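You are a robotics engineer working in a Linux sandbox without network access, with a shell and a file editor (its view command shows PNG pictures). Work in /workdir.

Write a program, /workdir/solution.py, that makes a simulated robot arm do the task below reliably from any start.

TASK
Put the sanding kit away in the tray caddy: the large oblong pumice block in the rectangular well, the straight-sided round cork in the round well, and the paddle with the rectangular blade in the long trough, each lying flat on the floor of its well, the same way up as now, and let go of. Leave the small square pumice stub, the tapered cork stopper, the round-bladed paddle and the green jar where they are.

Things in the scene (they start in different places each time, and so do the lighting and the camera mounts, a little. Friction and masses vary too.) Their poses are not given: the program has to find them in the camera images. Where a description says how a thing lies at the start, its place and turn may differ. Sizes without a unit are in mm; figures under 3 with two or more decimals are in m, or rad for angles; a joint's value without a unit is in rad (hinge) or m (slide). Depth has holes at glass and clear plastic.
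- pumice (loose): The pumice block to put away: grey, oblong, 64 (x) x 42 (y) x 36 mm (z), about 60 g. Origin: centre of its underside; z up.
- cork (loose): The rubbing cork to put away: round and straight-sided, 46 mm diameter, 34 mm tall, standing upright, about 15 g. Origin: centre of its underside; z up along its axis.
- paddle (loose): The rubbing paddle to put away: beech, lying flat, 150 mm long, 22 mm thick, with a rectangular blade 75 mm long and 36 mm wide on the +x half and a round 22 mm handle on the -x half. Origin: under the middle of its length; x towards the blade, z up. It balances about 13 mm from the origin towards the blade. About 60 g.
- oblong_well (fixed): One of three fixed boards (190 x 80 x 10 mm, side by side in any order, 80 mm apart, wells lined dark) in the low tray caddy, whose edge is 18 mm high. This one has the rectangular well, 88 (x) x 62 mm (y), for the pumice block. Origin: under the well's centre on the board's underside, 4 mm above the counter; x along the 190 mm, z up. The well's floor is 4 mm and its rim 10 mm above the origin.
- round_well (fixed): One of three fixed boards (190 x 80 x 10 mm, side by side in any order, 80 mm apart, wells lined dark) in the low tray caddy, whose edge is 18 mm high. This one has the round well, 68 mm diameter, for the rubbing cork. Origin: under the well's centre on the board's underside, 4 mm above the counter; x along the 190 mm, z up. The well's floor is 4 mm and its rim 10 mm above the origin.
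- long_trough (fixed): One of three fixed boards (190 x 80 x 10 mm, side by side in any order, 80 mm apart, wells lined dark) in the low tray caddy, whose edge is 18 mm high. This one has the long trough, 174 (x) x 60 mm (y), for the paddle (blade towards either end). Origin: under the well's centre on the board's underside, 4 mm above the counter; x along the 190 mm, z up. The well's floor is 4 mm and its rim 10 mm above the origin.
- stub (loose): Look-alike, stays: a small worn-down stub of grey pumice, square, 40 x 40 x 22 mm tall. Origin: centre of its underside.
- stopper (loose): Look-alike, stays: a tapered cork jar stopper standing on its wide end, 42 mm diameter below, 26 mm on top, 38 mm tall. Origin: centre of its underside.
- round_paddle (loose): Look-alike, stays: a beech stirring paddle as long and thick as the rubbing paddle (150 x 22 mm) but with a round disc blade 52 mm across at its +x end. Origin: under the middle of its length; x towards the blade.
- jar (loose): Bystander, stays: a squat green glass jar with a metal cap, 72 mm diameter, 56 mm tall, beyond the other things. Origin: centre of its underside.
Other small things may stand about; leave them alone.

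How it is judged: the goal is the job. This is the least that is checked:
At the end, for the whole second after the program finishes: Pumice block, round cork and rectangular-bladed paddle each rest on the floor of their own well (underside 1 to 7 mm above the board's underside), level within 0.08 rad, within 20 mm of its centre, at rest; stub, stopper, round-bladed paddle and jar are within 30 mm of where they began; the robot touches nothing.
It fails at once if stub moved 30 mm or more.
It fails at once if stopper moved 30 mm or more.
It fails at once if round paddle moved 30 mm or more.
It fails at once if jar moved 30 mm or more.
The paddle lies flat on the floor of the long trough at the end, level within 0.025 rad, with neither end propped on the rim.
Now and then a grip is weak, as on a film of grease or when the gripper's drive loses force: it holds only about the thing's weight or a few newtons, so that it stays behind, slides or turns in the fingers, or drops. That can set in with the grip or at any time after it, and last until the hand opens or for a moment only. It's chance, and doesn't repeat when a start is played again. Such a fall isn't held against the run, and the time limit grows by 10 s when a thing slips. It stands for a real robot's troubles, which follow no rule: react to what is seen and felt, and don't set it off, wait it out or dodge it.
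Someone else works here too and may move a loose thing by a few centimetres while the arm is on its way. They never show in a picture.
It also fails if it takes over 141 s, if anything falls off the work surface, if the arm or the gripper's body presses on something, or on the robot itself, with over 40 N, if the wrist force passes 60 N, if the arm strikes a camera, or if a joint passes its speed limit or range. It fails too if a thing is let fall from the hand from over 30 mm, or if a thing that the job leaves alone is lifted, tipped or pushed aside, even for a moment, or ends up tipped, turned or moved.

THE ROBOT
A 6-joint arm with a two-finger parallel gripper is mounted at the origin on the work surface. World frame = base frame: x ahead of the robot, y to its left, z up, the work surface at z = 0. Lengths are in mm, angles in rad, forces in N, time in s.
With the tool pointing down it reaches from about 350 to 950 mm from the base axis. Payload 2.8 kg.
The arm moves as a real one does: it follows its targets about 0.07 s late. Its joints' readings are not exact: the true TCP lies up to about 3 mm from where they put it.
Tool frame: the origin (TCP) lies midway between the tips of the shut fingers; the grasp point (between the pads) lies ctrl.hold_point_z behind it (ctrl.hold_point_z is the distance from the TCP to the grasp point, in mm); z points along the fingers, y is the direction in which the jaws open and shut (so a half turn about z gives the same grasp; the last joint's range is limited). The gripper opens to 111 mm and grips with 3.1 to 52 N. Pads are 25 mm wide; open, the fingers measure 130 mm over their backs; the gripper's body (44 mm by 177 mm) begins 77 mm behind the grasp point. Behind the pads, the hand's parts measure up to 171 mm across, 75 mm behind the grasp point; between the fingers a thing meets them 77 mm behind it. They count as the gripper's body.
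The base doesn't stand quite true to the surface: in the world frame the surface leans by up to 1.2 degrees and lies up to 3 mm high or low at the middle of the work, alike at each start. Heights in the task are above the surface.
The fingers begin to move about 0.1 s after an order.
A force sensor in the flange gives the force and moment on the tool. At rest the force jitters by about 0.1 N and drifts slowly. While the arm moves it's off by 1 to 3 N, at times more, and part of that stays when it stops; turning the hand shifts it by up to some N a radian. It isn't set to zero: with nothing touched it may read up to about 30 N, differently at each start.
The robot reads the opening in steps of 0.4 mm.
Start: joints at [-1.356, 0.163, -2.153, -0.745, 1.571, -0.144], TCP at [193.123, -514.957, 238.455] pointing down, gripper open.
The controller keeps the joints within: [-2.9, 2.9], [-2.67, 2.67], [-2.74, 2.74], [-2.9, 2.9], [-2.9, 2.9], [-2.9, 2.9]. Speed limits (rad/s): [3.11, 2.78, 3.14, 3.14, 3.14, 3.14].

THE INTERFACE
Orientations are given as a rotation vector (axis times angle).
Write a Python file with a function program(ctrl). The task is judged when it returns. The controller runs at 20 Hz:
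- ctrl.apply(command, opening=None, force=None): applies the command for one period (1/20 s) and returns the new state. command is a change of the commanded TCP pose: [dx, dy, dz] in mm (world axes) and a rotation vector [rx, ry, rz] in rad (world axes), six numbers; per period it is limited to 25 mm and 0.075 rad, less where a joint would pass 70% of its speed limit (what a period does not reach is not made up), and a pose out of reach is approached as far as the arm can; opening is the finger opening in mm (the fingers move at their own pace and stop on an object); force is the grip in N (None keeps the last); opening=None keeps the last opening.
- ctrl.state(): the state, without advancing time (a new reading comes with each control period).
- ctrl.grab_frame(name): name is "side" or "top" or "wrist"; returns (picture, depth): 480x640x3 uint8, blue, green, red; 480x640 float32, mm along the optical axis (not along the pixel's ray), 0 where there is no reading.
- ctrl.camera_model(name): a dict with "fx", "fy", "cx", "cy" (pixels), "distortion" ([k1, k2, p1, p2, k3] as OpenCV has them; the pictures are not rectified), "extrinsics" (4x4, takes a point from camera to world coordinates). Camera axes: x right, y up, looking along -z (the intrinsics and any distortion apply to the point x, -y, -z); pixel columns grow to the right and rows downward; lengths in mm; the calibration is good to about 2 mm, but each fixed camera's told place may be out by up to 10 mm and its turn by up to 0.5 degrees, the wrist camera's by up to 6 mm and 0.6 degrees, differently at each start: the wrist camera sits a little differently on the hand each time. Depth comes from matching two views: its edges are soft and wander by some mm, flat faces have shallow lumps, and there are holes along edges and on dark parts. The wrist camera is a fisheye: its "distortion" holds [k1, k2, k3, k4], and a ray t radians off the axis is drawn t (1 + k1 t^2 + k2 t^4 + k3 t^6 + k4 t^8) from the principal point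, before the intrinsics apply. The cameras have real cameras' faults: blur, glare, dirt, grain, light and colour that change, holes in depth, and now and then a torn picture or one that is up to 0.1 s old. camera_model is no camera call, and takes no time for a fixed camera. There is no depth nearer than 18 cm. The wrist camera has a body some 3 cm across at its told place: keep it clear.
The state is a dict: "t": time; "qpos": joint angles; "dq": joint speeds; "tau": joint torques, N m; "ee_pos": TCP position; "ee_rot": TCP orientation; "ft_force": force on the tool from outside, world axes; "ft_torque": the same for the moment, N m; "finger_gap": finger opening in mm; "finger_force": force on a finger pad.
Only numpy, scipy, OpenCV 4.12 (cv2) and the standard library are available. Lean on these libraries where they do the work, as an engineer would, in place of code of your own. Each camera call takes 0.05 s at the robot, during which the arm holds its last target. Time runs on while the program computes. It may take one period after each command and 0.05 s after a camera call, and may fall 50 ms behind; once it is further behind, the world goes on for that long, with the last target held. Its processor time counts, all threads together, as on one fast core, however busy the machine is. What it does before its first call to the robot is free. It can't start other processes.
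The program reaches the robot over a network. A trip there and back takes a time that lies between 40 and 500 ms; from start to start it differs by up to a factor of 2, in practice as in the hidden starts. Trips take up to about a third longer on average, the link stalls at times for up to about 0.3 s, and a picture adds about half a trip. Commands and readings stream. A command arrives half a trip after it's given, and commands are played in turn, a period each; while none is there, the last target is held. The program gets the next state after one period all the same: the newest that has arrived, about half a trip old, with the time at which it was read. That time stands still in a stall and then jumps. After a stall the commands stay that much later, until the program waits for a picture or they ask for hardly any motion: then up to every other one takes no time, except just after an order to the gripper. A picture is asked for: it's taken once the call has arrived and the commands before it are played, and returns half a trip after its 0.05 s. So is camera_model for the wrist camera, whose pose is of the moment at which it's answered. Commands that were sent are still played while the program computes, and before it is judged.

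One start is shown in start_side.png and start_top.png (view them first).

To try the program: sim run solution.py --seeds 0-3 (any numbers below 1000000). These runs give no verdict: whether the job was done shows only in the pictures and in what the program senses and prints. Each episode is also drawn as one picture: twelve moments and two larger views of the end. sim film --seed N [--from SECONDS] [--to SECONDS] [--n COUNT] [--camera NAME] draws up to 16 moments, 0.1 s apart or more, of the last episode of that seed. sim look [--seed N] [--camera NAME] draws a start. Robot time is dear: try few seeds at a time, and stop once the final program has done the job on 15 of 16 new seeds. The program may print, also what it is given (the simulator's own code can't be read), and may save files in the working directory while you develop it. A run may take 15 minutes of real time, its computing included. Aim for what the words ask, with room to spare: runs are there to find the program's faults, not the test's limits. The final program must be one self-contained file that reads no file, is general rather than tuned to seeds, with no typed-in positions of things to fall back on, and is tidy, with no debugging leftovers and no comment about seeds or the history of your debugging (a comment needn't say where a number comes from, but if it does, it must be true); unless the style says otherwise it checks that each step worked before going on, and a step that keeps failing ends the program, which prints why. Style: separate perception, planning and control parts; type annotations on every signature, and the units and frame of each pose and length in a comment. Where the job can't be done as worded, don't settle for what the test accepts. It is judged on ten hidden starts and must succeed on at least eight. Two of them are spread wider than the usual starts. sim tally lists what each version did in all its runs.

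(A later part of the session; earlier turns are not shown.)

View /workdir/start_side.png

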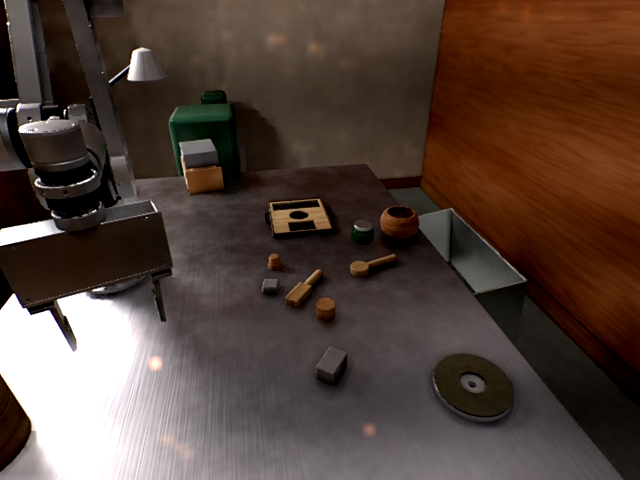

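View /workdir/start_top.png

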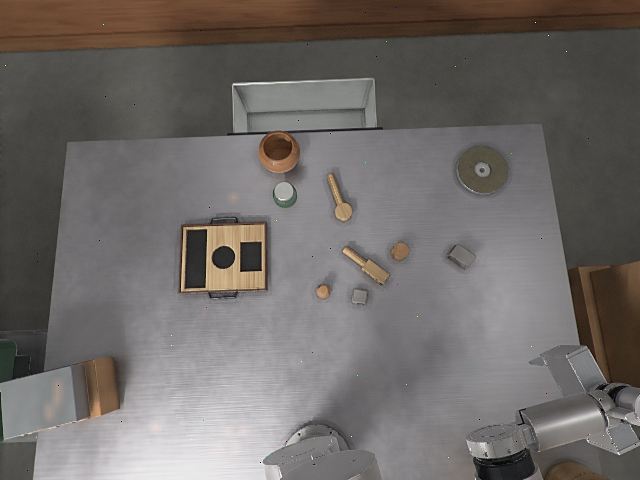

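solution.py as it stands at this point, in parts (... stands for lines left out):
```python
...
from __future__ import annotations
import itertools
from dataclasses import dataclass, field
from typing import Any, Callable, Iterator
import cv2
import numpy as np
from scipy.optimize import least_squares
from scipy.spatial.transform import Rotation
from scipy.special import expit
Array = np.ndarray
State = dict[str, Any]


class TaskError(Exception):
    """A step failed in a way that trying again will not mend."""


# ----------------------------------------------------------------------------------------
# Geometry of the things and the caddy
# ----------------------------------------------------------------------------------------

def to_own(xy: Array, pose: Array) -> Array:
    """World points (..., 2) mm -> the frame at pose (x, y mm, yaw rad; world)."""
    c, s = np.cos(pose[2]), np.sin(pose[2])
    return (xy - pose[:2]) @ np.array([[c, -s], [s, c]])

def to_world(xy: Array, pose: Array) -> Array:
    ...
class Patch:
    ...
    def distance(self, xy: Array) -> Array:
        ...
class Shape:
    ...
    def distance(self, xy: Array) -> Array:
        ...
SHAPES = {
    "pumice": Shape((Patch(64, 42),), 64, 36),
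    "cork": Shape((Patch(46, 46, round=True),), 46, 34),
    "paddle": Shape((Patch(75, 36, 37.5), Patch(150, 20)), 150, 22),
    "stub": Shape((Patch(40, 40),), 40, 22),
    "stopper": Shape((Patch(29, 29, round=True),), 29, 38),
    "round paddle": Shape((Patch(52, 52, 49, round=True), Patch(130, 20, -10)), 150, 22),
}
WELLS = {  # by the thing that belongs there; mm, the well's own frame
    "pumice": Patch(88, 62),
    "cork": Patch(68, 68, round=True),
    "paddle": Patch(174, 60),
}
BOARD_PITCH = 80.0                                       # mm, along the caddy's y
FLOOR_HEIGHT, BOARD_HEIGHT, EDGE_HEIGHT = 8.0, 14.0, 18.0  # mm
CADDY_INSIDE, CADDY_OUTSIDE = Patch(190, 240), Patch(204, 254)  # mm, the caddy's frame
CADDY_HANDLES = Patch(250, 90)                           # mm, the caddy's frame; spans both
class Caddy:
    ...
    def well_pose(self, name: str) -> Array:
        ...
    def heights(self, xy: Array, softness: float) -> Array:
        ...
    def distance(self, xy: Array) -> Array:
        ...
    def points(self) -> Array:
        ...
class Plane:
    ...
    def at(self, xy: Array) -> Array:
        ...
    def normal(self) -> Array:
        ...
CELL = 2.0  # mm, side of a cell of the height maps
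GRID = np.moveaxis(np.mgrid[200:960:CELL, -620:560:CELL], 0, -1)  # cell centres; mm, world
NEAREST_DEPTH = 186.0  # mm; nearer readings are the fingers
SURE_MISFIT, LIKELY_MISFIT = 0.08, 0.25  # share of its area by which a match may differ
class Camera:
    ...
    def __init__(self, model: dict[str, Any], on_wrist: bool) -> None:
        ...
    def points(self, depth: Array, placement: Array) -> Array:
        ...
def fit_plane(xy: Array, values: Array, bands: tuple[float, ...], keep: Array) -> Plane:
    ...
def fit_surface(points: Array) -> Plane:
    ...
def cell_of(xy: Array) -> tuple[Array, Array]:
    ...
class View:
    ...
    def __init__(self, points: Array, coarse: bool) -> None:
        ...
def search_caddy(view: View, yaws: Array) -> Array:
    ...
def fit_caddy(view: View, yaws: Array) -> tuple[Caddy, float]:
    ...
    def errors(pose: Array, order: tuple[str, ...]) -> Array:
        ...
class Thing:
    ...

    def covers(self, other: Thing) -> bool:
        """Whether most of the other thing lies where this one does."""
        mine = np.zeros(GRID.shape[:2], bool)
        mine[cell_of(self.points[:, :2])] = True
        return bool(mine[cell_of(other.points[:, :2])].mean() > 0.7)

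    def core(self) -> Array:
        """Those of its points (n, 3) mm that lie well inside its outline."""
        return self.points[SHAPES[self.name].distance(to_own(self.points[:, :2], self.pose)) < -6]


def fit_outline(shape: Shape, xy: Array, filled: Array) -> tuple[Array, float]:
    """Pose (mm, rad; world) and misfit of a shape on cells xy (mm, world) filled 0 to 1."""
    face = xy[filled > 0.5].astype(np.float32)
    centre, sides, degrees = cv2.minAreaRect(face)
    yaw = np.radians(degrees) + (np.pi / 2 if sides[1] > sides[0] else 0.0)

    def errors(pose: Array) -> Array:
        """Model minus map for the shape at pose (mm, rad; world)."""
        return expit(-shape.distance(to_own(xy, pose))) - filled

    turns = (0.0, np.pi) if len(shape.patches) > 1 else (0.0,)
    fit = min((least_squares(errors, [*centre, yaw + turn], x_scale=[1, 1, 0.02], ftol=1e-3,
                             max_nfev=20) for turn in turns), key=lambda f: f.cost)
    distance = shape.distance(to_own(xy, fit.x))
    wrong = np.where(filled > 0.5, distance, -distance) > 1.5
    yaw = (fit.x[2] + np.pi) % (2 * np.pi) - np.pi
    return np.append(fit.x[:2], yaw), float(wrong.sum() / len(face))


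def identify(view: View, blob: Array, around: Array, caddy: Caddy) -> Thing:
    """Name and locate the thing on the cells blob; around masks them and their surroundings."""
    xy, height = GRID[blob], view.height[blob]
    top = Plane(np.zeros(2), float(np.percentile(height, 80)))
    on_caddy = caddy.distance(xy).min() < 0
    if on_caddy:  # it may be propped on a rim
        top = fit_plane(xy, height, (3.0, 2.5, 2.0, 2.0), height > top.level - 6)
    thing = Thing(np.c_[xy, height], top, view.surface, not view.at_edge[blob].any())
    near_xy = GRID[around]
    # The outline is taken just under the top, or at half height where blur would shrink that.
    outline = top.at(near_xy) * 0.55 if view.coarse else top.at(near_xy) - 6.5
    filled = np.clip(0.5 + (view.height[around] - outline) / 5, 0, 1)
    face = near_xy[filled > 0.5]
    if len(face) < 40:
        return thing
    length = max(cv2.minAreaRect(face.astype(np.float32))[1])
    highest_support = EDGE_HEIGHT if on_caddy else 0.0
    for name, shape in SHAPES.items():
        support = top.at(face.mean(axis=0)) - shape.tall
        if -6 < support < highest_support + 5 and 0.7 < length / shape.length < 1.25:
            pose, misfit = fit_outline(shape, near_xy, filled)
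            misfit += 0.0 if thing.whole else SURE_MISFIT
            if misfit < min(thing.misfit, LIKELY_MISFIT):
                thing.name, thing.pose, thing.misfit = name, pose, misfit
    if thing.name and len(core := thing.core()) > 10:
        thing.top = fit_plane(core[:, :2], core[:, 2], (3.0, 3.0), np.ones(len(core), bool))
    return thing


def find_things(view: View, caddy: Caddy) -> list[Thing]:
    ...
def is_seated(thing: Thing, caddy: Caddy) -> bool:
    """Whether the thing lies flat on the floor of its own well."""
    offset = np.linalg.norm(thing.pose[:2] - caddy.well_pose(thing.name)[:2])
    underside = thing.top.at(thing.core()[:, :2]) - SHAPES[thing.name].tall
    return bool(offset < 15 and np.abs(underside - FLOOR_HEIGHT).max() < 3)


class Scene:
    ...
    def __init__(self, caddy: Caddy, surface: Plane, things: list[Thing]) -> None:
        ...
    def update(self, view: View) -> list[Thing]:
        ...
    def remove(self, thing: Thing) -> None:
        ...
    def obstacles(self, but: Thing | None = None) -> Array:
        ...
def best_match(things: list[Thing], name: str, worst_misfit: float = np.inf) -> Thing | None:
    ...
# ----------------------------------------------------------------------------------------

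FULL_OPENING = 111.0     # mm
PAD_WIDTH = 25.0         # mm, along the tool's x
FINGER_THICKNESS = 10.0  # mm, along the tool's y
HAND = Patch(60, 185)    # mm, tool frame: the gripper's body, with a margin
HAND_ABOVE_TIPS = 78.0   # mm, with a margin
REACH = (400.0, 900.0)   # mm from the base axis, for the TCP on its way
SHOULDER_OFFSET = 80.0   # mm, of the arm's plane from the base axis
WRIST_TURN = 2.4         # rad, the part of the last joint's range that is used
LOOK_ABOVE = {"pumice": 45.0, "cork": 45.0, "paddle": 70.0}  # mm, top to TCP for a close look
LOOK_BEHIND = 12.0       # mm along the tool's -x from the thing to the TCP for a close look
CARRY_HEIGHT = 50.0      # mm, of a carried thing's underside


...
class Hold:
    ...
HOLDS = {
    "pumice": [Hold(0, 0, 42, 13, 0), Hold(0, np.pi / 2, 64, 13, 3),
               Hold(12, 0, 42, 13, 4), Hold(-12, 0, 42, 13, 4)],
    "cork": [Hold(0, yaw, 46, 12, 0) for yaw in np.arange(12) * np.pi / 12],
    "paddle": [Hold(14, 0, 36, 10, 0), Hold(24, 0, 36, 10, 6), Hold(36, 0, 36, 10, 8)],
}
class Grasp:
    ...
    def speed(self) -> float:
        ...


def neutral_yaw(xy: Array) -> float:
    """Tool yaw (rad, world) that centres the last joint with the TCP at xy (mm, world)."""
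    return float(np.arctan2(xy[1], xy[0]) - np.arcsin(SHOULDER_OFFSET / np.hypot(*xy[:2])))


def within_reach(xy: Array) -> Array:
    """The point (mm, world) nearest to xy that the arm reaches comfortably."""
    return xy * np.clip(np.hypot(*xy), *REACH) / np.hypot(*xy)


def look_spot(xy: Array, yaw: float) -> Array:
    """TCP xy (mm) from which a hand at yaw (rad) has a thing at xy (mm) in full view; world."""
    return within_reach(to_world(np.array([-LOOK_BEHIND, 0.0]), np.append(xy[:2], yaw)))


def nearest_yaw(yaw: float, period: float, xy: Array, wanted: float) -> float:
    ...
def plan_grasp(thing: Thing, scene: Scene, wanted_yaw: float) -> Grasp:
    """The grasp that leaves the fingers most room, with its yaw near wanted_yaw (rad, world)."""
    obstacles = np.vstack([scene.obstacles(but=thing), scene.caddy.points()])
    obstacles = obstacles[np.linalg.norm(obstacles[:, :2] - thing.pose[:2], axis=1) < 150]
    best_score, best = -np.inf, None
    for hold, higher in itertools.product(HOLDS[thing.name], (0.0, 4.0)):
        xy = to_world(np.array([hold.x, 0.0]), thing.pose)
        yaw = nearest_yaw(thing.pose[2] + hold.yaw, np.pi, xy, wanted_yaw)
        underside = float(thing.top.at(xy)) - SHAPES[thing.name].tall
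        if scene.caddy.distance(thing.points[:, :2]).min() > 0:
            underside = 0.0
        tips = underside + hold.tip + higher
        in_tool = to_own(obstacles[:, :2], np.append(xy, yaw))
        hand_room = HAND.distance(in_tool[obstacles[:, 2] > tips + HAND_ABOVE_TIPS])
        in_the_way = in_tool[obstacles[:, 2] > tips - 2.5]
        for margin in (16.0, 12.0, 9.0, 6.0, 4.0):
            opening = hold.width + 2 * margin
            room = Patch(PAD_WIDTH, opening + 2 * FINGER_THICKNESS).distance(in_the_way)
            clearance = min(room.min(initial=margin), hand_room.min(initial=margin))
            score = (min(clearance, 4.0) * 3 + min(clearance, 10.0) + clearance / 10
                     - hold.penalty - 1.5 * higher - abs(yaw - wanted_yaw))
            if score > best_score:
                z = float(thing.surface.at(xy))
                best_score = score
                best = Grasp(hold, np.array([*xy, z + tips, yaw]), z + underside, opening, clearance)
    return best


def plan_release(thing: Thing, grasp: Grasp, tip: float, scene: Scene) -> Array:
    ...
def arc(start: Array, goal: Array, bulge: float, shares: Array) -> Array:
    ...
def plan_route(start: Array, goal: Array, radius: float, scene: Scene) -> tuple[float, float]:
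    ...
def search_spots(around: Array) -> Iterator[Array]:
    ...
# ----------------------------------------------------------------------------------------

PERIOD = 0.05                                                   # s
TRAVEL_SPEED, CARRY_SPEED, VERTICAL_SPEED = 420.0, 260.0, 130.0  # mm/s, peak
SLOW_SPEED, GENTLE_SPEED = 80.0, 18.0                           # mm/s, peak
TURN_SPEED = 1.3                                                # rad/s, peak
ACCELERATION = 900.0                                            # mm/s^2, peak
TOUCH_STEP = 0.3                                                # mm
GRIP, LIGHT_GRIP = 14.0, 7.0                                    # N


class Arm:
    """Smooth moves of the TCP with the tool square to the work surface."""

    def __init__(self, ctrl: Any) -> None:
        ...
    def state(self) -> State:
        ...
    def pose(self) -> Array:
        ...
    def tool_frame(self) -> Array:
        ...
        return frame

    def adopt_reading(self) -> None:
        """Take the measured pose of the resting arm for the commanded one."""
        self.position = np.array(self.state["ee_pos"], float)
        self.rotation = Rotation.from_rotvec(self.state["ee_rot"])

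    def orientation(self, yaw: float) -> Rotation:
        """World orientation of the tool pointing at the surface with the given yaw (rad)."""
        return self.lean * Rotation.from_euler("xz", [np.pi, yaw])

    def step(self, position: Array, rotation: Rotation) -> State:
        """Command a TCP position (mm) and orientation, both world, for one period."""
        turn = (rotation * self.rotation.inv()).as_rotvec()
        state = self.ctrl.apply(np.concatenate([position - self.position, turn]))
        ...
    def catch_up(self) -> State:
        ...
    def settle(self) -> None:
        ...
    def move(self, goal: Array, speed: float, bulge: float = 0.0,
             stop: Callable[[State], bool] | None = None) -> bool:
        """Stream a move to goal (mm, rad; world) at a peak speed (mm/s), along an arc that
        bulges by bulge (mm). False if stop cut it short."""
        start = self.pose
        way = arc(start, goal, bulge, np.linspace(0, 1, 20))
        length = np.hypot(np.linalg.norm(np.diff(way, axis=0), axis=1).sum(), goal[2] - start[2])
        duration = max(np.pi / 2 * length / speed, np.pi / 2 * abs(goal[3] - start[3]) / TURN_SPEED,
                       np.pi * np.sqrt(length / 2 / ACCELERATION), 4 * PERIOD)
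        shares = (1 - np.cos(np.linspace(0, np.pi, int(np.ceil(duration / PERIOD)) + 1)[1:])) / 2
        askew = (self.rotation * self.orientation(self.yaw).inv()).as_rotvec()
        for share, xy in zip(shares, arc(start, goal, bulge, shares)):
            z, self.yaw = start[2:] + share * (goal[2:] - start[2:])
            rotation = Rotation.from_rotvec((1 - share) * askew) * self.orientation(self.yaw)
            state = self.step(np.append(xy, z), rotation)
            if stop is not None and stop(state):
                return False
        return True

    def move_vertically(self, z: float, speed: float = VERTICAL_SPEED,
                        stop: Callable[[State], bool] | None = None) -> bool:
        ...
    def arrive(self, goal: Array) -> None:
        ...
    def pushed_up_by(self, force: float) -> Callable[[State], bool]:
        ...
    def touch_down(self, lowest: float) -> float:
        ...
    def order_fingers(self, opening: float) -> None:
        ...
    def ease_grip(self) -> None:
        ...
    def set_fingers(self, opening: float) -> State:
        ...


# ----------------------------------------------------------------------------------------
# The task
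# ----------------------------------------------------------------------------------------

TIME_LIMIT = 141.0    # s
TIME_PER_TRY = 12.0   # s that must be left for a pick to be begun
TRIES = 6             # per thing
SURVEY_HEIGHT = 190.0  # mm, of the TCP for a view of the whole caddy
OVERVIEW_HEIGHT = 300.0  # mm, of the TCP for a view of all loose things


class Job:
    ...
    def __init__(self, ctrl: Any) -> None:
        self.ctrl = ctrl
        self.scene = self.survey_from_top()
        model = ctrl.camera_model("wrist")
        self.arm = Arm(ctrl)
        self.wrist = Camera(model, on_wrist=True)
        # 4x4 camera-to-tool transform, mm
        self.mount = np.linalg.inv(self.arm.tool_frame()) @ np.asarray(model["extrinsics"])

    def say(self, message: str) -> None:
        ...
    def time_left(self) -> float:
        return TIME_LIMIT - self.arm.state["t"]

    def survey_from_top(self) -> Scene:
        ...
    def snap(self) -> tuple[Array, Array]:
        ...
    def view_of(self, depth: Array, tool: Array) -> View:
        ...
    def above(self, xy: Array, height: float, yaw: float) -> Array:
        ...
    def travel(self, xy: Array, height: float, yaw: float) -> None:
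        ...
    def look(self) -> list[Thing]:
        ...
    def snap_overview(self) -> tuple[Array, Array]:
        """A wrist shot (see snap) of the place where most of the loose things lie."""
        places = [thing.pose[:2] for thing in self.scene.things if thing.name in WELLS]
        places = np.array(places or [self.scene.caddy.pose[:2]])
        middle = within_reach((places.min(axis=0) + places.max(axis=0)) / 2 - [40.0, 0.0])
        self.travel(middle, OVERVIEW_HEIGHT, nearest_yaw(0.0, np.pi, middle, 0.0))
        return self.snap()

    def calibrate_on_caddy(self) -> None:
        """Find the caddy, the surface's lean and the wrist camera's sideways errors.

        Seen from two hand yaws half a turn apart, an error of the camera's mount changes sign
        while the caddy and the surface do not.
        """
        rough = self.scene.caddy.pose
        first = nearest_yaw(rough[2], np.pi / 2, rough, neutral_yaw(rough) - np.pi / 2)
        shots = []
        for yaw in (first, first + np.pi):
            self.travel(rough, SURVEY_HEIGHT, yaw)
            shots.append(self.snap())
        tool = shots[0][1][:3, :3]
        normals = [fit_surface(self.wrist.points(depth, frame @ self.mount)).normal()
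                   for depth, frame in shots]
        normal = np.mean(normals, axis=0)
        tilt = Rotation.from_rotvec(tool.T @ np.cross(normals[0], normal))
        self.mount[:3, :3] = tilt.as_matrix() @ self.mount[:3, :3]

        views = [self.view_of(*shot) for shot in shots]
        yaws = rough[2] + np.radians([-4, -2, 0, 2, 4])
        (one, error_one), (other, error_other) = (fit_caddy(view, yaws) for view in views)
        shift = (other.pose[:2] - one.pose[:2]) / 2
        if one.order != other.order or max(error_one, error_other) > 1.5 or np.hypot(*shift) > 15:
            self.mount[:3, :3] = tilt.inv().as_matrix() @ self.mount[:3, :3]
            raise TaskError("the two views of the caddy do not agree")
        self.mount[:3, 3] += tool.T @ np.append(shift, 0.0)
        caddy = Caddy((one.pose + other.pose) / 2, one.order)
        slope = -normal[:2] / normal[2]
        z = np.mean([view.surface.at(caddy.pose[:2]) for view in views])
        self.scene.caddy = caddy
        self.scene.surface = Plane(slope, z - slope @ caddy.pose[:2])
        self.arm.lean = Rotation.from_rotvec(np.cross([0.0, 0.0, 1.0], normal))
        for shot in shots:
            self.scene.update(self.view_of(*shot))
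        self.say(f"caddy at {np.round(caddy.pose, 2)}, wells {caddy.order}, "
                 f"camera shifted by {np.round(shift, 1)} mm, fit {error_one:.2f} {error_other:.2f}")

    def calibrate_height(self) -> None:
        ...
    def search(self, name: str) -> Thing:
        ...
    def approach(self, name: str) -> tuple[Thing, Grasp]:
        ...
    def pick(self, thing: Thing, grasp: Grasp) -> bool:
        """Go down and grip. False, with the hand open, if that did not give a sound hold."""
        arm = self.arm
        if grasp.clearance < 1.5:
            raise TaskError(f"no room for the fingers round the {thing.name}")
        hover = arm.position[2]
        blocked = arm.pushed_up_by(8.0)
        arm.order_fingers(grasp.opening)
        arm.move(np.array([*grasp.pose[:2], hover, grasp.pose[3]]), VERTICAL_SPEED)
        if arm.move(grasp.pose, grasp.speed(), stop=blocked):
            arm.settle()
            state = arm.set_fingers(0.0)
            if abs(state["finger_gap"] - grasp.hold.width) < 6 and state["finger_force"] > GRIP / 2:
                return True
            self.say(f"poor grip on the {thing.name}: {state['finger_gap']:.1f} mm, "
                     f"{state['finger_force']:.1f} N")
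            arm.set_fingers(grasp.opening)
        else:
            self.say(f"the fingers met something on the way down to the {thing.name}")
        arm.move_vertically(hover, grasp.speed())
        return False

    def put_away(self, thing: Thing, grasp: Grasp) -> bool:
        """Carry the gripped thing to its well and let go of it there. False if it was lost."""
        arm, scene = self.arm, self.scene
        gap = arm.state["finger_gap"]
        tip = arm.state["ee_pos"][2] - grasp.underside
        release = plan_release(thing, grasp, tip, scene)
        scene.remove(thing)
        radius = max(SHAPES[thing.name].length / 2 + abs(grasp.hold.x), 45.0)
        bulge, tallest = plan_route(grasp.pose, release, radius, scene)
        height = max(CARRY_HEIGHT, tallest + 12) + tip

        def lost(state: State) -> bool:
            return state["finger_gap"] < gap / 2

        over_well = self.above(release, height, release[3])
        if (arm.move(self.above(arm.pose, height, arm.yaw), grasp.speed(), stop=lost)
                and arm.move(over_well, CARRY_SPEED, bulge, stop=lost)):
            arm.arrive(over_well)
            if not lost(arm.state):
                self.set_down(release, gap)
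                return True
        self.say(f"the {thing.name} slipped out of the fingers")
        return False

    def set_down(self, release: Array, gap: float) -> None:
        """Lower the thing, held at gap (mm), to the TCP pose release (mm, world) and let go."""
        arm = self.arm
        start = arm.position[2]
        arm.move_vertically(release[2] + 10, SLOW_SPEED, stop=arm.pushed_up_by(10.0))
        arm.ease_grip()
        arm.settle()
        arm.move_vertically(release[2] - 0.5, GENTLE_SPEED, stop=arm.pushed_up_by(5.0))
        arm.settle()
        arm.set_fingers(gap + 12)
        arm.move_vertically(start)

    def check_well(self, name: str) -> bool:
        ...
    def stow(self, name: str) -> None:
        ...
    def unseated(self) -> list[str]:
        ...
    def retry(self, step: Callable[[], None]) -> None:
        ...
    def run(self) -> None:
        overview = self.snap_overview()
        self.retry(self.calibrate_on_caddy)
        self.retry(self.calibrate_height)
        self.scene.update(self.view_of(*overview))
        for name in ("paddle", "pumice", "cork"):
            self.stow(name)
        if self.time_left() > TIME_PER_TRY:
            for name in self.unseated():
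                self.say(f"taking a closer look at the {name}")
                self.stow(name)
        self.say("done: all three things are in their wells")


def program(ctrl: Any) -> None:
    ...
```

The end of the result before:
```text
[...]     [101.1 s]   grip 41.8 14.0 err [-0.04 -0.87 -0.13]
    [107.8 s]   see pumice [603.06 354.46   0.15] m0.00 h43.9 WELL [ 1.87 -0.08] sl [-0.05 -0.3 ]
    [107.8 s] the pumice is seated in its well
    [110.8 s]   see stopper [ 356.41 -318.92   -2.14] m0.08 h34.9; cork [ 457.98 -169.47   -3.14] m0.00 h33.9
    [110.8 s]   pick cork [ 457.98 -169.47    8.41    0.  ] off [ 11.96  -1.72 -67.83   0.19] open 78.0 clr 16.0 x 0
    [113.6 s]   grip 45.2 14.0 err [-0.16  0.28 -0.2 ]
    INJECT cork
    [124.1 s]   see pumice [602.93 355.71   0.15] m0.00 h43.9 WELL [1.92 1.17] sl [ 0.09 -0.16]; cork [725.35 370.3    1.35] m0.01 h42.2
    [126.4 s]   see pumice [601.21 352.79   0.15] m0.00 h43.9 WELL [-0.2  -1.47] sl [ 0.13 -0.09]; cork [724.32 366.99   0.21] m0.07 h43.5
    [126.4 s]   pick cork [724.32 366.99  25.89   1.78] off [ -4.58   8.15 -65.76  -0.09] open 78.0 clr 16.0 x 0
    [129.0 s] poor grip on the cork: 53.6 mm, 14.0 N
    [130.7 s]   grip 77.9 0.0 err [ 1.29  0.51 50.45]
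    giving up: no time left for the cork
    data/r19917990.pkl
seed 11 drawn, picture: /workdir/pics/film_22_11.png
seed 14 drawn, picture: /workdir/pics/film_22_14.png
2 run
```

```bash
cd /workdir; python3 - <<'E'
import pickle,glob,numpy as np
np.set_printoptions(precision=2,suppress=True)
P=[];Q=[]
for f in glob.glob('data/r*.pkl'):
    for c,o,s in pickle.load(open(f,'rb'))[0]: P.append(s['ee_pos']);Q.append(s['qpos'])
P=np.array(P);Q=np.array(Q);r=np.hypot(P[:,0],P[:,1])
print(Q.min(0),Q.max(0),r.min(),r.max())
for lo,hi in((0,30),(50,110),(170,210)):
  for a in range(390,480,15):
    m=(r>a)&(r<a+15)&(P[:,2]>lo)&(P[:,2]<hi)
    if m.any(): print(lo,r[m].mean().round(),Q[m].mean(0))
E
```

```text
[-1.36 -0.17 -2.73 -1.95  1.56 -1.55] [ 0.62  1.01 -1.41 -0.53  1.59  2.22] 398.43713762586344 815.2007037207811
0 431.0 [-0.1   0.82 -2.62 -1.88  1.58  0.22]
0 440.0 [-0.23  0.81 -2.6  -1.85  1.58  0.26]
0 458.0 [ 0.01  0.78 -2.55 -1.77  1.58 -0.  ]
0 472.0 [-0.08  0.78 -2.51 -1.74  1.58  0.23]
50 400.0 [-0.3   0.63 -2.73 -1.81  1.58  0.22]
50 415.0 [-0.21  0.53 -2.68 -1.66  1.58  0.09]
50 429.0 [-0.14  0.54 -2.64 -1.63  1.58  0.15]
50 441.0 [-0.2   0.58 -2.61 -1.64  1.58  0.38]
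50 458.0 [-0.08  0.56 -2.56 -1.57  1.58  0.15]
50 473.0 [-0.3   0.56 -2.52 -1.52  1.58  0.35]
170 433.0 [ 0.09  0.03 -2.53 -0.99  1.57  0.03]
170 440.0 [ 0.07  0.05 -2.51 -0.99  1.57  0.44]
170 453.0 [-0.02  0.02 -2.45 -0.9   1.57  1.31]
170 480.0 [ 0.28  0.14 -2.42 -1.01  1.57  0.  ]
```

```bash
cd /workdir; python3 - <<'E'
exec(open('ed.py').read())
rep("""REACH = (400.0, 900.0)   # mm from the base axis, for the TCP on its way
""","""REACH = (410.0, 900.0)   # mm from the base axis: where the tool can point straight down
INNERMOST = 355.0        # mm from the base axis: how near the TCP gets with the tool tilted
TOOL_LENGTH = 330.0      # mm, roughly, from the TCP up to the wrist
""")
between("def within_reach(","def look_spot(",'''def within_reach(xy: Array, innermost: float) -> Array:
    """The point nearest to xy (mm, world) in reach and innermost mm or more from the base."""
    return xy[:2] * np.clip(np.hypot(*xy[:2]), innermost, REACH[1]) / np.hypot(*xy[:2])


def inward_tilt(xy: Array) -> Rotation:
    """World turn of the tool that keeps the elbow off its limit with the TCP at xy (mm, world)."""
    radius = np.hypot(*xy[:2])
    angle = (REACH[0] - np.clip(radius, INNERMOST, REACH[0])) / TOOL_LENGTH
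    return Rotation.from_rotvec(angle * np.array([-xy[1], xy[0], 0.0]) / radius)


''')
rep("""    return within_reach(to_world(np.array([-LOOK_BEHIND, 0.0]), np.append(xy[:2], yaw)))""",
"""    return within_reach(to_world(np.array([-LOOK_BEHIND, 0.0]), np.append(xy[:2], yaw)), INNERMOST)""")
rep("within_reach((places.min(axis=0) + places.max(axis=0)) / 2 - [40.0, 0.0])","within_reach((places.min(axis=0) + places.max(axis=0)) / 2 - [40.0, 0.0], REACH[0])")
rep("self.travel(rough, SURVEY_HEIGHT, yaw)","self.travel(within_reach(rough, REACH[0]), SURVEY_HEIGHT, yaw)")
rep('''    def orientation(self, yaw: float) -> Rotation:
        """World orientation of the tool pointing at the surface with the given yaw (rad)."""
        return self.lean * Rotation''','''    def orientation(self, xy: Array, yaw: float) -> Rotation:
        """Orientation of the tool at xy (mm) pointing at the surface with yaw (rad); world."""
        return inward_tilt(xy) * self.lean * Rotation''')
rep("self.orientation(self.yaw).inv()","self.orientation(start, self.yaw).inv()")
rep("* self.orientation(self.yaw)\n","* self.orientation(xy, self.yaw)\n")
# leaning things
rep("""    def core(self)""","""    def middle(self) -> Array:
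        \"\"\"Its pose (mm, rad; world) at half height, which lies off its top's if it leans.\"\"\"
        return self.pose - np.append(self.top.normal()[:2], 0.0) * SHAPES[self.name].tall / 2

    def core(self)""")
rep("""def fit_outline(shape: Shape, xy: Array, filled: Array) -> tuple[Array, float]:
    \"\"\"Pose (mm, rad; world) and misfit of a shape on cells xy (mm, world) filled 0 to 1.\"\"\"""",
"""def fit_outline(shape: Shape, xy: Array, filled: Array, slack: float) -> tuple[Array, float]:
    \"\"\"Pose (mm, rad; world) of a shape on cells xy (mm, world) filled 0 to 1, and its misfit:
    the share of cells that are more than slack mm on the wrong side of its outline.\"\"\"""")
rep("-distance) > 1.5","-distance) > slack")
rep("fit_outline(shape, near_xy, filled)","fit_outline(shape, near_xy, filled, slack)")
rep("""    for name, shape in SHAPES.items():
""","""    slack = 1.5 + 4 * np.linalg.norm(top.slope)  # mm; a leaning outline is foreshortened
    for name, shape in SHAPES.items():
""")
rep("np.array([hold.x, 0.0]), thing.pose)","np.array([hold.x, 0.0]), thing.middle())")
rep("""        underside = float(thing.top.at(xy)) - SHAPES[thing.name].tall
        if scene.caddy.distance(thing.points[:, :2]).min() > 0:
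            underside = 0.0
""","""        underside = 0.0
        if scene.caddy.distance(thing.points[:, :2]).min() < 0:
            underside = float(thing.top.at(xy)) - tall / thing.top.normal()[2]
        askew = tall * abs(thing.top.slope @ [-np.sin(yaw), np.cos(yaw)])  # mm wider for leaning
""")
rep("""    best_score, best = -np.inf, None
""","""    tall = SHAPES[thing.name].tall
    best_score, best = -np.inf, None
""")
rep("opening = hold.width + 2 * margin","opening = min(hold.width + askew + 2 * margin, FULL_OPENING)")
rep("- hold.penalty - 1.5 * higher","- hold.penalty - askew - 1.5 * higher")
rep("""            if abs(state["finger_gap"] - grasp.hold.width) < 6 and state["finger_force"] > GRIP / 2:""",
"""            if -4 < state["finger_gap"] - grasp.hold.width < 10 and state["finger_force"] > GRIP / 2:""")
rep("TOUCH_STEP = 0.3 ","TOUCH_STEP = 0.35")
rep("""        arm.move_vertically(release[2] + 10, SLOW_SPEED, stop=arm.pushed_up_by(10.0))
        arm.ease_grip()
""","""        arm.ease_grip()
        arm.move_vertically(release[2] + 10, SLOW_SPEED, stop=arm.pushed_up_by(10.0))
""")
rep("arm.set_fingers(gap + 12)","""arm.set_fingers(max(gap, arm.state["finger_gap"]) + 12)""")
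rep("""        self.say(f"the {thing.name} slipped out of the fingers")
""","""        self.say(f"the {thing.name} slipped out of the fingers")
        self.deadline += SLIP_ALLOWANCE
        spot = look_spot(arm.state["ee_pos"], arm.yaw)
        arm.move(self.above(arm.pose, height + 20, arm.yaw), VERTICAL_SPEED)
        self.travel(spot, SURVEY_HEIGHT, arm.yaw)
        self.look()
""")
rep("""TIME_PER_TRY =""","""SLIP_ALLOWANCE = 10.0  # s, added to it when a thing slips
TIME_PER_TRY =""")
rep("return TIME_LIMIT - self","return self.deadline - self")
rep("""        self.scene = self.survey_from_top()
""","""        self.deadline = TIME_LIMIT
        self.scene = self.survey_from_top()
""")
# postponing a hemmed-in thing
rep("""# ----------------------------------------------------------------------------------------
# Geometry""","""class NoRoom(TaskError):
    \"\"\"A thing's neighbours leave no room for the fingers.\"\"\"


# ----------------------------------------------------------------------------------------
# Geometry""")
rep('raise TaskError(f"no room','raise NoRoom(f"no room')
rep("""        for name in ("paddle", "pumice", "cork"):
            self.stow(name)
""","""        postponed = []
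        for name in ("paddle", "pumice", "cork"):
            try:
                self.stow(name)
            except NoRoom as error:
                self.say(f"{error}; the others go first")
                postponed.append(name)
        for name in reversed(postponed):
            self.stow(name)
""")
save()
E
cat > inj.py <<'E'

_pr=plan_release; _n={}
def plan_release(thing,grasp,tip,scene):
    r=_pr(thing,grasp,tip,scene); _n[thing.name]=_n.get(thing.name,0)+1
    if _n[thing.name]==1:
        print('INJECT',thing.name)
        if thing.name=='paddle' or (thing.name=='pumice' and scene.caddy.pose[1]<200):
            r[:2]=(368,-60); r[2]=scene.surface.at(r[:2])+tip+2; r[3]=neutral_yaw(r)+0.7
        else:
            d={'pumice':(-108,-80),'cork':(110,75)}[thing.name]
            r[:2]=to_world(np.array(d,float),scene.caddy.pose); r[2]+=17
    return r
E
cat dbg.py inj.py > dbg2.py; sim run dbg2.py --seeds 11,14 | cut -c1-260
```

```text
seed 11: ran (121.88 s, 1.64 s of it while the program computed)
  peaks (forces smoothed over 0.04 s; joint_speed as a share of its limit): {'wrist_N': 21.31, 'joint_speed': 0.54}
  printed:
    [ 11.8 s] caddy at [574.67 141.02  -0.19], wells ('pumice', 'paddle', 'cork'), camera shifted by [-0.7 -4.7] mm, fit 0.80 0.76
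    [ 25.6 s] board felt +1.4 mm from where it was seen
    [ 28.8 s]   see paddle [ 537.57 -161.4     0.15] m0.00 h21.6; round paddle [ 623.61 -329.92    3.06] m0.02 h21.5
    [ 28.8 s]   pick paddle [ 551.47 -159.22    8.61    0.15] off [ 26.17   3.1  -81.28   0.  ] open 68.02214591044944 clr 16.0 x 14
    [ 31.8 s]   grip 35.7 14.0 err [-0.23 -0.2  -0.2 ]
    INJECT paddle
    [ 43.1 s]   see 
    [ 44.7 s]   see pumice [543.04 -71.22   0.51] m0.01 h35.8
    [ 46.5 s]   see stub [403.66 -52.16   0.31] m0.17 h21.7
    [ 48.5 s]   see paddle [353.77 -65.06   0.32] m0.08 h21.6; stub [ 409.92 -287.35    0.97] m0.02 h21.9; cork [ 525.04 -243.97   -2.57] m0.01 h33.9; pumice [543.57 -69.47   0.51] m0.00 h35.8
    [ 50.3 s]   see paddle [354.31 -64.63   0.33] m0.00 h21.6
    [ 50.4 s]   pick paddle [367.64 -60.13   4.88   0.33] off [ 19.61   9.86 -82.31   0.01] open 68.1120153204098 clr 16.0 x 14
    [ 53.3 s]   grip 36.1 13.9 err [-0.09  0.12 -0.14]
    [ 61.7 s]   see paddle [574.8  140.62  -0.18] m0.00 h29.6 WELL [ 0.21 -0.37] sl [ 0.59 -0.21]; pumice [542.75 -72.69   0.5 ] m0.00 h35.9
    [ 61.7 s] the paddle is seated in its well
    [ 63.9 s]   see pumice [542.9  -68.62   0.51] m0.00 h35.9
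    [ 63.9 s]   pick pumice [542.93 -68.58  11.77   0.51] off [ 10.68   9.9  -67.91   0.01] open 74.04327246926715 clr 16.0 x 0
    [ 66.6 s]   grip 41.8 14.0 err [-0.27  0.06 -0.67]
    INJECT pumice
    [ 74.9 s]   see 
    [ 76.6 s]   see paddle [574.38 141.68  -0.18] m0.00 h29.5 WELL [-0.41  0.6 ] sl [ 0.63 -0.54]
    [ 78.3 s]   see pumice [367.42 -61.25   0.33] m0.09 h35.8; stub [ 410.29 -287.41    1.02] m0.02 h21.8; cork [ 525.06 -243.84   -1.07] m0.02 h33.9; paddle [575.66 142.68  -0.18] m0.00 h29.5 WELL [0.66 1.82] sl [ 0.76 -1.  ]
    [ 80.2 s]   see pumice [367.54 -59.75   0.31] m0.00 h35.9
    [ 80.2 s]   pick pumice [367.53 -59.68   7.78   0.31] off [ 11.45   5.51 -68.8   -0.02] open 74.1432299909613 clr 16.0 x 0
    [ 83.0 s]   grip 42.6 13.7 err [0.05 0.03 0.06]
    [ 90.7 s]   see pumice [560.37  61.91   2.96] m0.00 h43.9 WELL [ 0.83 -0.38] sl [0.29 0.5 ]
    [ 90.7 s] the pumice is seated in its well
    [ 92.9 s]   see stopper [ 431.86 -363.48   -2.39] m0.00 h38.0; cork [ 523.65 -239.97    1.54] m0.00 h33.9
    [ 92.9 s]   pick cork [ 523.7  -239.97    9.86   -0.81] off [  6.9   -4.84 -66.73  -0.  ] open 78.0773265241269 clr 16.0 x 0
    [ 95.5 s]   grip 45.2 14.0 err [-0.38 -0.14 -0.76]
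    INJECT cork
    [105.2 s]   see cork [712.5  191.93  -1.18] m0.00 h42.5
    [108.1 s]   see cork [710.4  193.18   2.97] m0.02 h43.8; stub [780.4  -22.57   0.65] m0.00 h35.2
    [108.1 s]   pick cork [701.26 194.84  24.33  -0.17] off [  0.64   1.3  -66.28  -0.03] open 78.29506047151638 clr 16.0 x 0
    [110.7 s]   grip 45.2 14.0 err [-0.2   0.13 -0.16]
    [118.7 s]   see cork [585.09 216.63   0.79] m0.00 h42.0 WELL [-3.98 -3.77] sl [0.09 0.06]
    [118.7 s] the cork is seated in its well
    [120.4 s]   see paddle [575.53 140.78  -0.19] m0.00 h29.5 WELL [ 0.89 -0.07] sl [0.76 0.14]; pumice [560.72  59.76   2.96] m0.00 h43.9 WELL [ 1.58 -2.43] sl [-0.22 -0.46]; cork [585.15 218.93  -0.16] m0.00 h41.9 WELL [-4.35 -1.51] sl [ 0.53 -0.94]; stub [8
    [120.4 s] done: all three things are in their wells
    data/r20166589.pkl
seed 14: ran (141.45 s, 1.81 s of it while the program computed)
  peaks (forces smoothed over 0.04 s; joint_speed as a share of its limit): {'wrist_N': 12.91, 'joint_speed': 0.62}
  printed:
    [ 11.8 s] caddy at [612.78 275.36   0.15], wells ('paddle', 'cork', 'pumice'), camera shifted by [ 2.6 -3.2] mm, fit 0.79 0.78
    [ 30.4 s] board felt -2.3 mm from where it was seen
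    [ 33.9 s]   see paddle [510.15  -4.28   1.76] m0.00 h21.6
    [ 33.9 s]   pick paddle [507.57   9.55   8.38  -1.39] off [  0.53   1.13 -82.27  -0.  ] open 68.03782141427472 clr 16.0 x 14
    [ 36.8 s]   grip 35.7 14.0 err [-0.18  0.09  0.14]
    INJECT paddle
    [ 46.5 s]   see 
    [ 48.1 s]   see 
    [ 49.8 s]   see 
    [ 51.8 s]   see 
    [ 54.1 s]   see 
    [ 56.5 s]   see paddle [380.71 -56.82  -2.82] m0.08 h21.6; stopper [ 356.01 -320.4    -2.22] m0.11 h38.2; stub [ 397.15 -211.19    0.81] m0.02 h21.9; cork [ 458.76 -172.76   -0.74] m0.01 h34.0; pumice [ 485.35 -253.6     3.11] m0.01 h35.9
    [ 58.5 s]   see paddle [381.25 -55.61  -2.82] m0.00 h21.6; stub [ 397.48 -211.31    0.85] m0.01 h21.8; cork [ 460.3  -172.96   -2.13] m0.00 h33.9
    [ 58.5 s]   pick paddle [367.89 -59.95   4.96   0.32] off [ -1.44   0.64 -83.03  -0.  ] open 68.078793591589 clr 16.0 x 14
    [ 61.4 s] poor grip on the paddle: 36.1 mm, 1.9 N
    [ 63.5 s]   grip 68.0 0.0 err [ 1.66 -0.99 69.5 ]
    [ 64.7 s]   see paddle [381.65 -55.96  -2.83] m0.00 h21.6; stub [ 397.75 -211.39    0.83] m0.01 h21.8; cork [ 460.63 -173.02    0.05] m0.00 h33.9
    [ 64.7 s]   pick paddle [368.27 -60.26   5.01   0.31] off [ -1.59  -0.91 -83.02  -0.01] open 68.00216023894264 clr 16.0 x 14
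    [ 67.7 s]   grip 36.1 13.9 err [-0.17 -0.2   0.21]
    [ 76.2 s]   see paddle [624.3  195.51  -2.99] m0.00 h29.6 WELL [-0.2  -0.68] sl [-0.67  0.41]
    [ 76.2 s] the paddle is seated in its well
    [ 78.9 s]   see pumice [ 484.98 -250.02    3.08] m0.00 h35.9
    [ 78.9 s]   pick pumice [ 496.94 -250.78   10.73   -0.06] off [ 23.58   2.41 -67.76  -0.03] open 66.02627934359008 clr 11.6 x -12
    [ 81.8 s]   grip 41.8 14.0 err [0.11 0.1  0.01]
    INJECT pumice
    [ 91.1 s]   see 
    [ 92.8 s]   see 
    [ 94.4 s]   see cork [503.97 174.55  -1.07] m0.12 h49.7
    [ 96.4 s]   see pumice [493.14 178.47  -3.12] m0.00 h45.2
    [ 98.4 s]   see pumice [493.06 180.    -3.14] m0.00 h45.0
    [ 98.4 s]   pick pumice [499.03 180.62  20.69   0.01] off [ 17.89   2.44 -68.86  -0.02] open 75.24775155966358 clr 16.0 x 0
    [101.2 s]   grip 42.2 13.9 err [-0.31 -0.52 -0.17]
    [108.8 s]   see pumice [603.34 354.73   0.15] m0.00 h43.8 WELL [ 2.18 -0.1 ] sl [0.03 0.  ]
    [108.8 s] the pumice is seated in its well
    [111.8 s]   see stopper [ 356.23 -319.11    2.47] m0.10 h35.4; cork [ 458.38 -169.51    1.57] m0.00 h33.9
    [111.8 s]   pick cork [ 458.33 -169.52    8.5    -0.  ] off [  9.44   0.99 -67.69   0.21] open 78.02429503018182 clr 16.0 x 0
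    [114.7 s]   grip 45.2 14.0 err [-0.17  0.28 -0.15]
    INJECT cork
    [125.0 s]   see paddle [624.86 194.09  -2.99] m0.00 h29.5 WELL [ 0.15 -2.17] sl [-1.01  1.11]; pumice [603.07 355.98   0.14] m0.00 h43.9 WELL [2.09 1.18] sl [-0.   -0.19]; cork [725.74 370.52  -1.79] m0.00 h42.1
    [128.2 s]   see cork [724.06 369.22   0.91] m0.02 h43.9
    [128.2 s]   pick cork [714.8  367.87  25.78   0.12] off [  1.05  -2.18 -65.57   0.08] open 78.52120791847912 clr 16.0 x 0
    [130.9 s]   grip 45.2 14.0 err [ 0.11 -0.45  0.61]
    [139.9 s]   see paddle [624.92 194.19  -2.99] m0.00 h29.6 WELL [ 0.23 -2.07] sl [-0.54 -0.04]; cork [612.64 285.93   0.79] m0.00 h41.9 WELL [ 1.39 10.48] sl [-0.39 -0.12]
    [139.9 s] the cork is seated in its well
    [139.9 s] done: all three things are in their wells
    data/r20182461.pkl
seed 11 drawn, picture: /workdir/pics/film_24_11.png
seed 14 drawn, picture: /workdir/pics/film_24_14.png
2 run
```

```bash
cd /workdir; python3 - <<'E'
exec(open('ed.py').read())
rep("""        thing.top = fit_plane(core[:, :2], core[:, 2], (3.0, 3.0), np.ones(len(core), bool))
""","""        thing.top = fit_plane(core[:, :2], core[:, 2], (3.0, 3.0), np.ones(len(core), bool))
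        roughness = np.abs(top.at(core[:, :2]) - core[:, 2]).mean()
        if roughness > 4:  # a true match has a flat top
            thing.misfit += SURE_MISFIT
""")
rep("offset < 15","offset < 17")
save()
E
cat > inj.py <<'E'

_mv=Arm.move; _k=[0]
def move(self,goal,speed,bulge=0.0,stop=None):
    if speed==CARRY_SPEED:
        _k[0]+=1
        if _k[0]%2==1:
            n=[0]; g=self.state['finger_gap']; old=stop
            def stop(s):
                n[0]+=1
                if n[0]==18: self.ctrl.apply(np.zeros(6),g+4); print('INJECT drop')
                if n[0]==23: self.ctrl.apply(np.zeros(6),0.0)
                return old(s)
    return _mv(self,goal,speed,bulge,stop)
Arm.move=move
E
cat dbg.py inj.py > dbg2.py; sim run dbg2.py --seeds 8,15 | cut -c1-230
```

```text
seed 8: ran (79.17 s, 1.23 s of it while the program computed)
  peaks (forces smoothed over 0.04 s; joint_speed as a share of its limit): {'wrist_N': 24.34, 'joint_speed': 0.62}; upsets: ['pumice was moved 16 mm at 40.1 s']
  printed:
    [ 10.6 s] caddy at [526.48 149.26   0.11], wells ('paddle', 'cork', 'pumice'), camera shifted by [-2.9 -2. ] mm, fit 0.73 0.74
    [ 27.2 s] board felt -2.4 mm from where it was seen
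    [ 29.5 s]   see round paddle [ 603.11 -261.93    3.07] m0.03 h21.3; paddle [622.33 -57.48   2.95] m0.00 h21.6
    [ 29.5 s]   pick paddle [608.52 -54.81  10.51  -0.19] off [ -5.8    4.99 -81.33   0.01] open 68.0794902285046 clr 16.0 x 14
    [ 32.2 s]   grip 36.1 14.0 err [-0.1  -0.33  0.17]
    INJECT drop
    [ 38.5 s]   see paddle [535.64  69.76  -3.03] m0.00 h29.5 WELL [ 0.48 -0.02] sl [-0.59 -0.28]
    [ 38.5 s] the paddle is seated in its well
    [ 41.3 s]   see pumice [ 350.8  -389.54    2.78] m0.00 h35.8
    [ 41.3 s]   pick pumice [ 350.82 -389.52    6.9    -0.37] off [ 18.19  15.72 -67.63  -0.  ] open 74.04454854477714 clr 16.0 x 0
    [ 44.1 s]   grip 41.8 14.0 err [ 0.3   0.28 -0.11]
    [ 53.8 s]   see pumice [517.57 228.5    0.1 ] m0.00 h43.8 WELL [-0.26 -0.26] sl [0.24 0.25]
    [ 53.8 s] the pumice is seated in its well
    [ 55.9 s]   see cork [ 408.37 -110.12    2.62] m0.00 h33.9; stopper [ 422.04 -196.25    0.99] m0.00 h37.9
    [ 56.0 s]   pick cork [ 408.4  -110.12    7.45   -0.52] off [ 10.85  -7.82 -67.56   0.  ] open 78.01641473267509 clr 16.0 x 0
    [ 58.7 s]   grip 45.2 14.0 err [-0.23 -0.66  0.28]
    INJECT drop
    [ 61.5 s] the cork slipped out of the fingers
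    [ 63.8 s]   see cork [394.47   0.05   0.6 ] m0.00 h33.9; paddle [537.    69.78  -3.03] m0.00 h29.5 WELL [ 1.83 -0.15] sl [-0.91  0.13]
    [ 65.6 s]   see cork [396.62   2.21  -0.24] m0.00 h33.8
    [ 65.7 s]   pick cork [396.53   2.2    8.05  -2.07] off [ -3.11  -8.68 -67.68  -0.06] open 78.1429260663794 clr 16.0 x 0
    [ 68.2 s]   grip 45.6 13.9 err [-0.1 -0.7  0.4]
    [ 76.2 s]   see paddle [535.89  68.82  -3.02] m0.00 h29.5 WELL [ 0.63 -0.99] sl [-0.66  0.23]; cork [526.7  149.5    0.07] m0.00 h41.9 WELL [0.25 0.22] sl [-0.14 -0.23]
    [ 76.2 s] the cork is seated in its well
    [ 77.8 s]   see paddle [535.28  68.78  -3.02] m0.00 h29.5 WELL [ 0.02 -0.96] sl [-0.55 -0.19]; pumice [518.07 230.36   0.1 ] m0.00 h43.8 WELL [0.44 1.53] sl [-0.45 -0.3 ]; cork [526.15 149.62  -0.76] m0.00 h41.8 WELL [-0.28  0
    [ 77.8 s] done: all three things are in their wells
    data/r20283719.pkl
seed 15: ran (52.83 s, 1.16 s of it while the program computed)
  peaks (forces smoothed over 0.04 s; joint_speed as a share of its limit): {'wrist_N': 3.96, 'joint_speed': 0.54}
  printed:
    [ 10.8 s] caddy at [597.35 132.56  -0.19], wells ('pumice', 'cork', 'paddle'), camera shifted by [-4.8  2.7] mm, fit 0.67 0.74
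    [ 27.3 s] board felt -4.9 mm from where it was seen
    [ 30.6 s]   see paddle [ 537.64 -312.25    0.22] m0.00 h21.5; pumice [ 567.37 -163.2     1.72] m0.00 h35.8; stub [ 748.63 -510.91    1.13] m0.08 h18.8
    [ 30.6 s]   pick paddle [ 551.39 -309.25    8.25    0.22] off [ 25.84   5.7  -80.96   0.01] open 68.0157805820485 clr 16.0 x 14
    [ 33.4 s]   grip 35.7 14.0 err [0.33 0.26 0.19]
    INJECT drop
    [ 36.1 s] the paddle slipped out of the fingers
    [ 38.4 s]   see pumice [ 566.2  -162.34    1.69] m0.00 h35.8; cork [569.13 -73.36  -1.39] m0.00 h33.8
    [ 39.6 s]   see stopper [ 431.49 -393.22   -0.65] m0.02 h37.6; pumice [ 565.86 -161.72    1.69] m0.00 h35.8; cork [568.42 -72.87   1.07] m0.00 h33.7
    [ 41.2 s]   see 
    [ 43.2 s]   see round paddle [447.04 -16.61   2.85] m0.00 h21.4; stub [ 425.92 -259.83    0.6 ] m0.01 h21.9; pumice [ 567.68 -163.08    1.69] m0.00 h35.7; cork [570.7  -75.01  -1.25] m0.00 h33.8
    [ 44.9 s]   see stub [ 425.36 -258.2     2.16] m0.01 h21.9; stopper [ 431.9  -391.17    2.38] m0.00 h37.8; pumice [ 567.94 -160.      1.7 ] m0.00 h35.7; cork [571.02 -71.15  -2.44] m0.01 h33.8
    [ 46.9 s]   see 
    [ 49.7 s]   see 
    [ 51.4 s]   see 
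    giving up: cannot find the paddle lying the right way up
    data/r20253250.pkl
seed 8 drawn, picture: /workdir/pics/film_26_8.png
seed 15 drawn, picture: /workdir/pics/film_26_15.png
2 run
```

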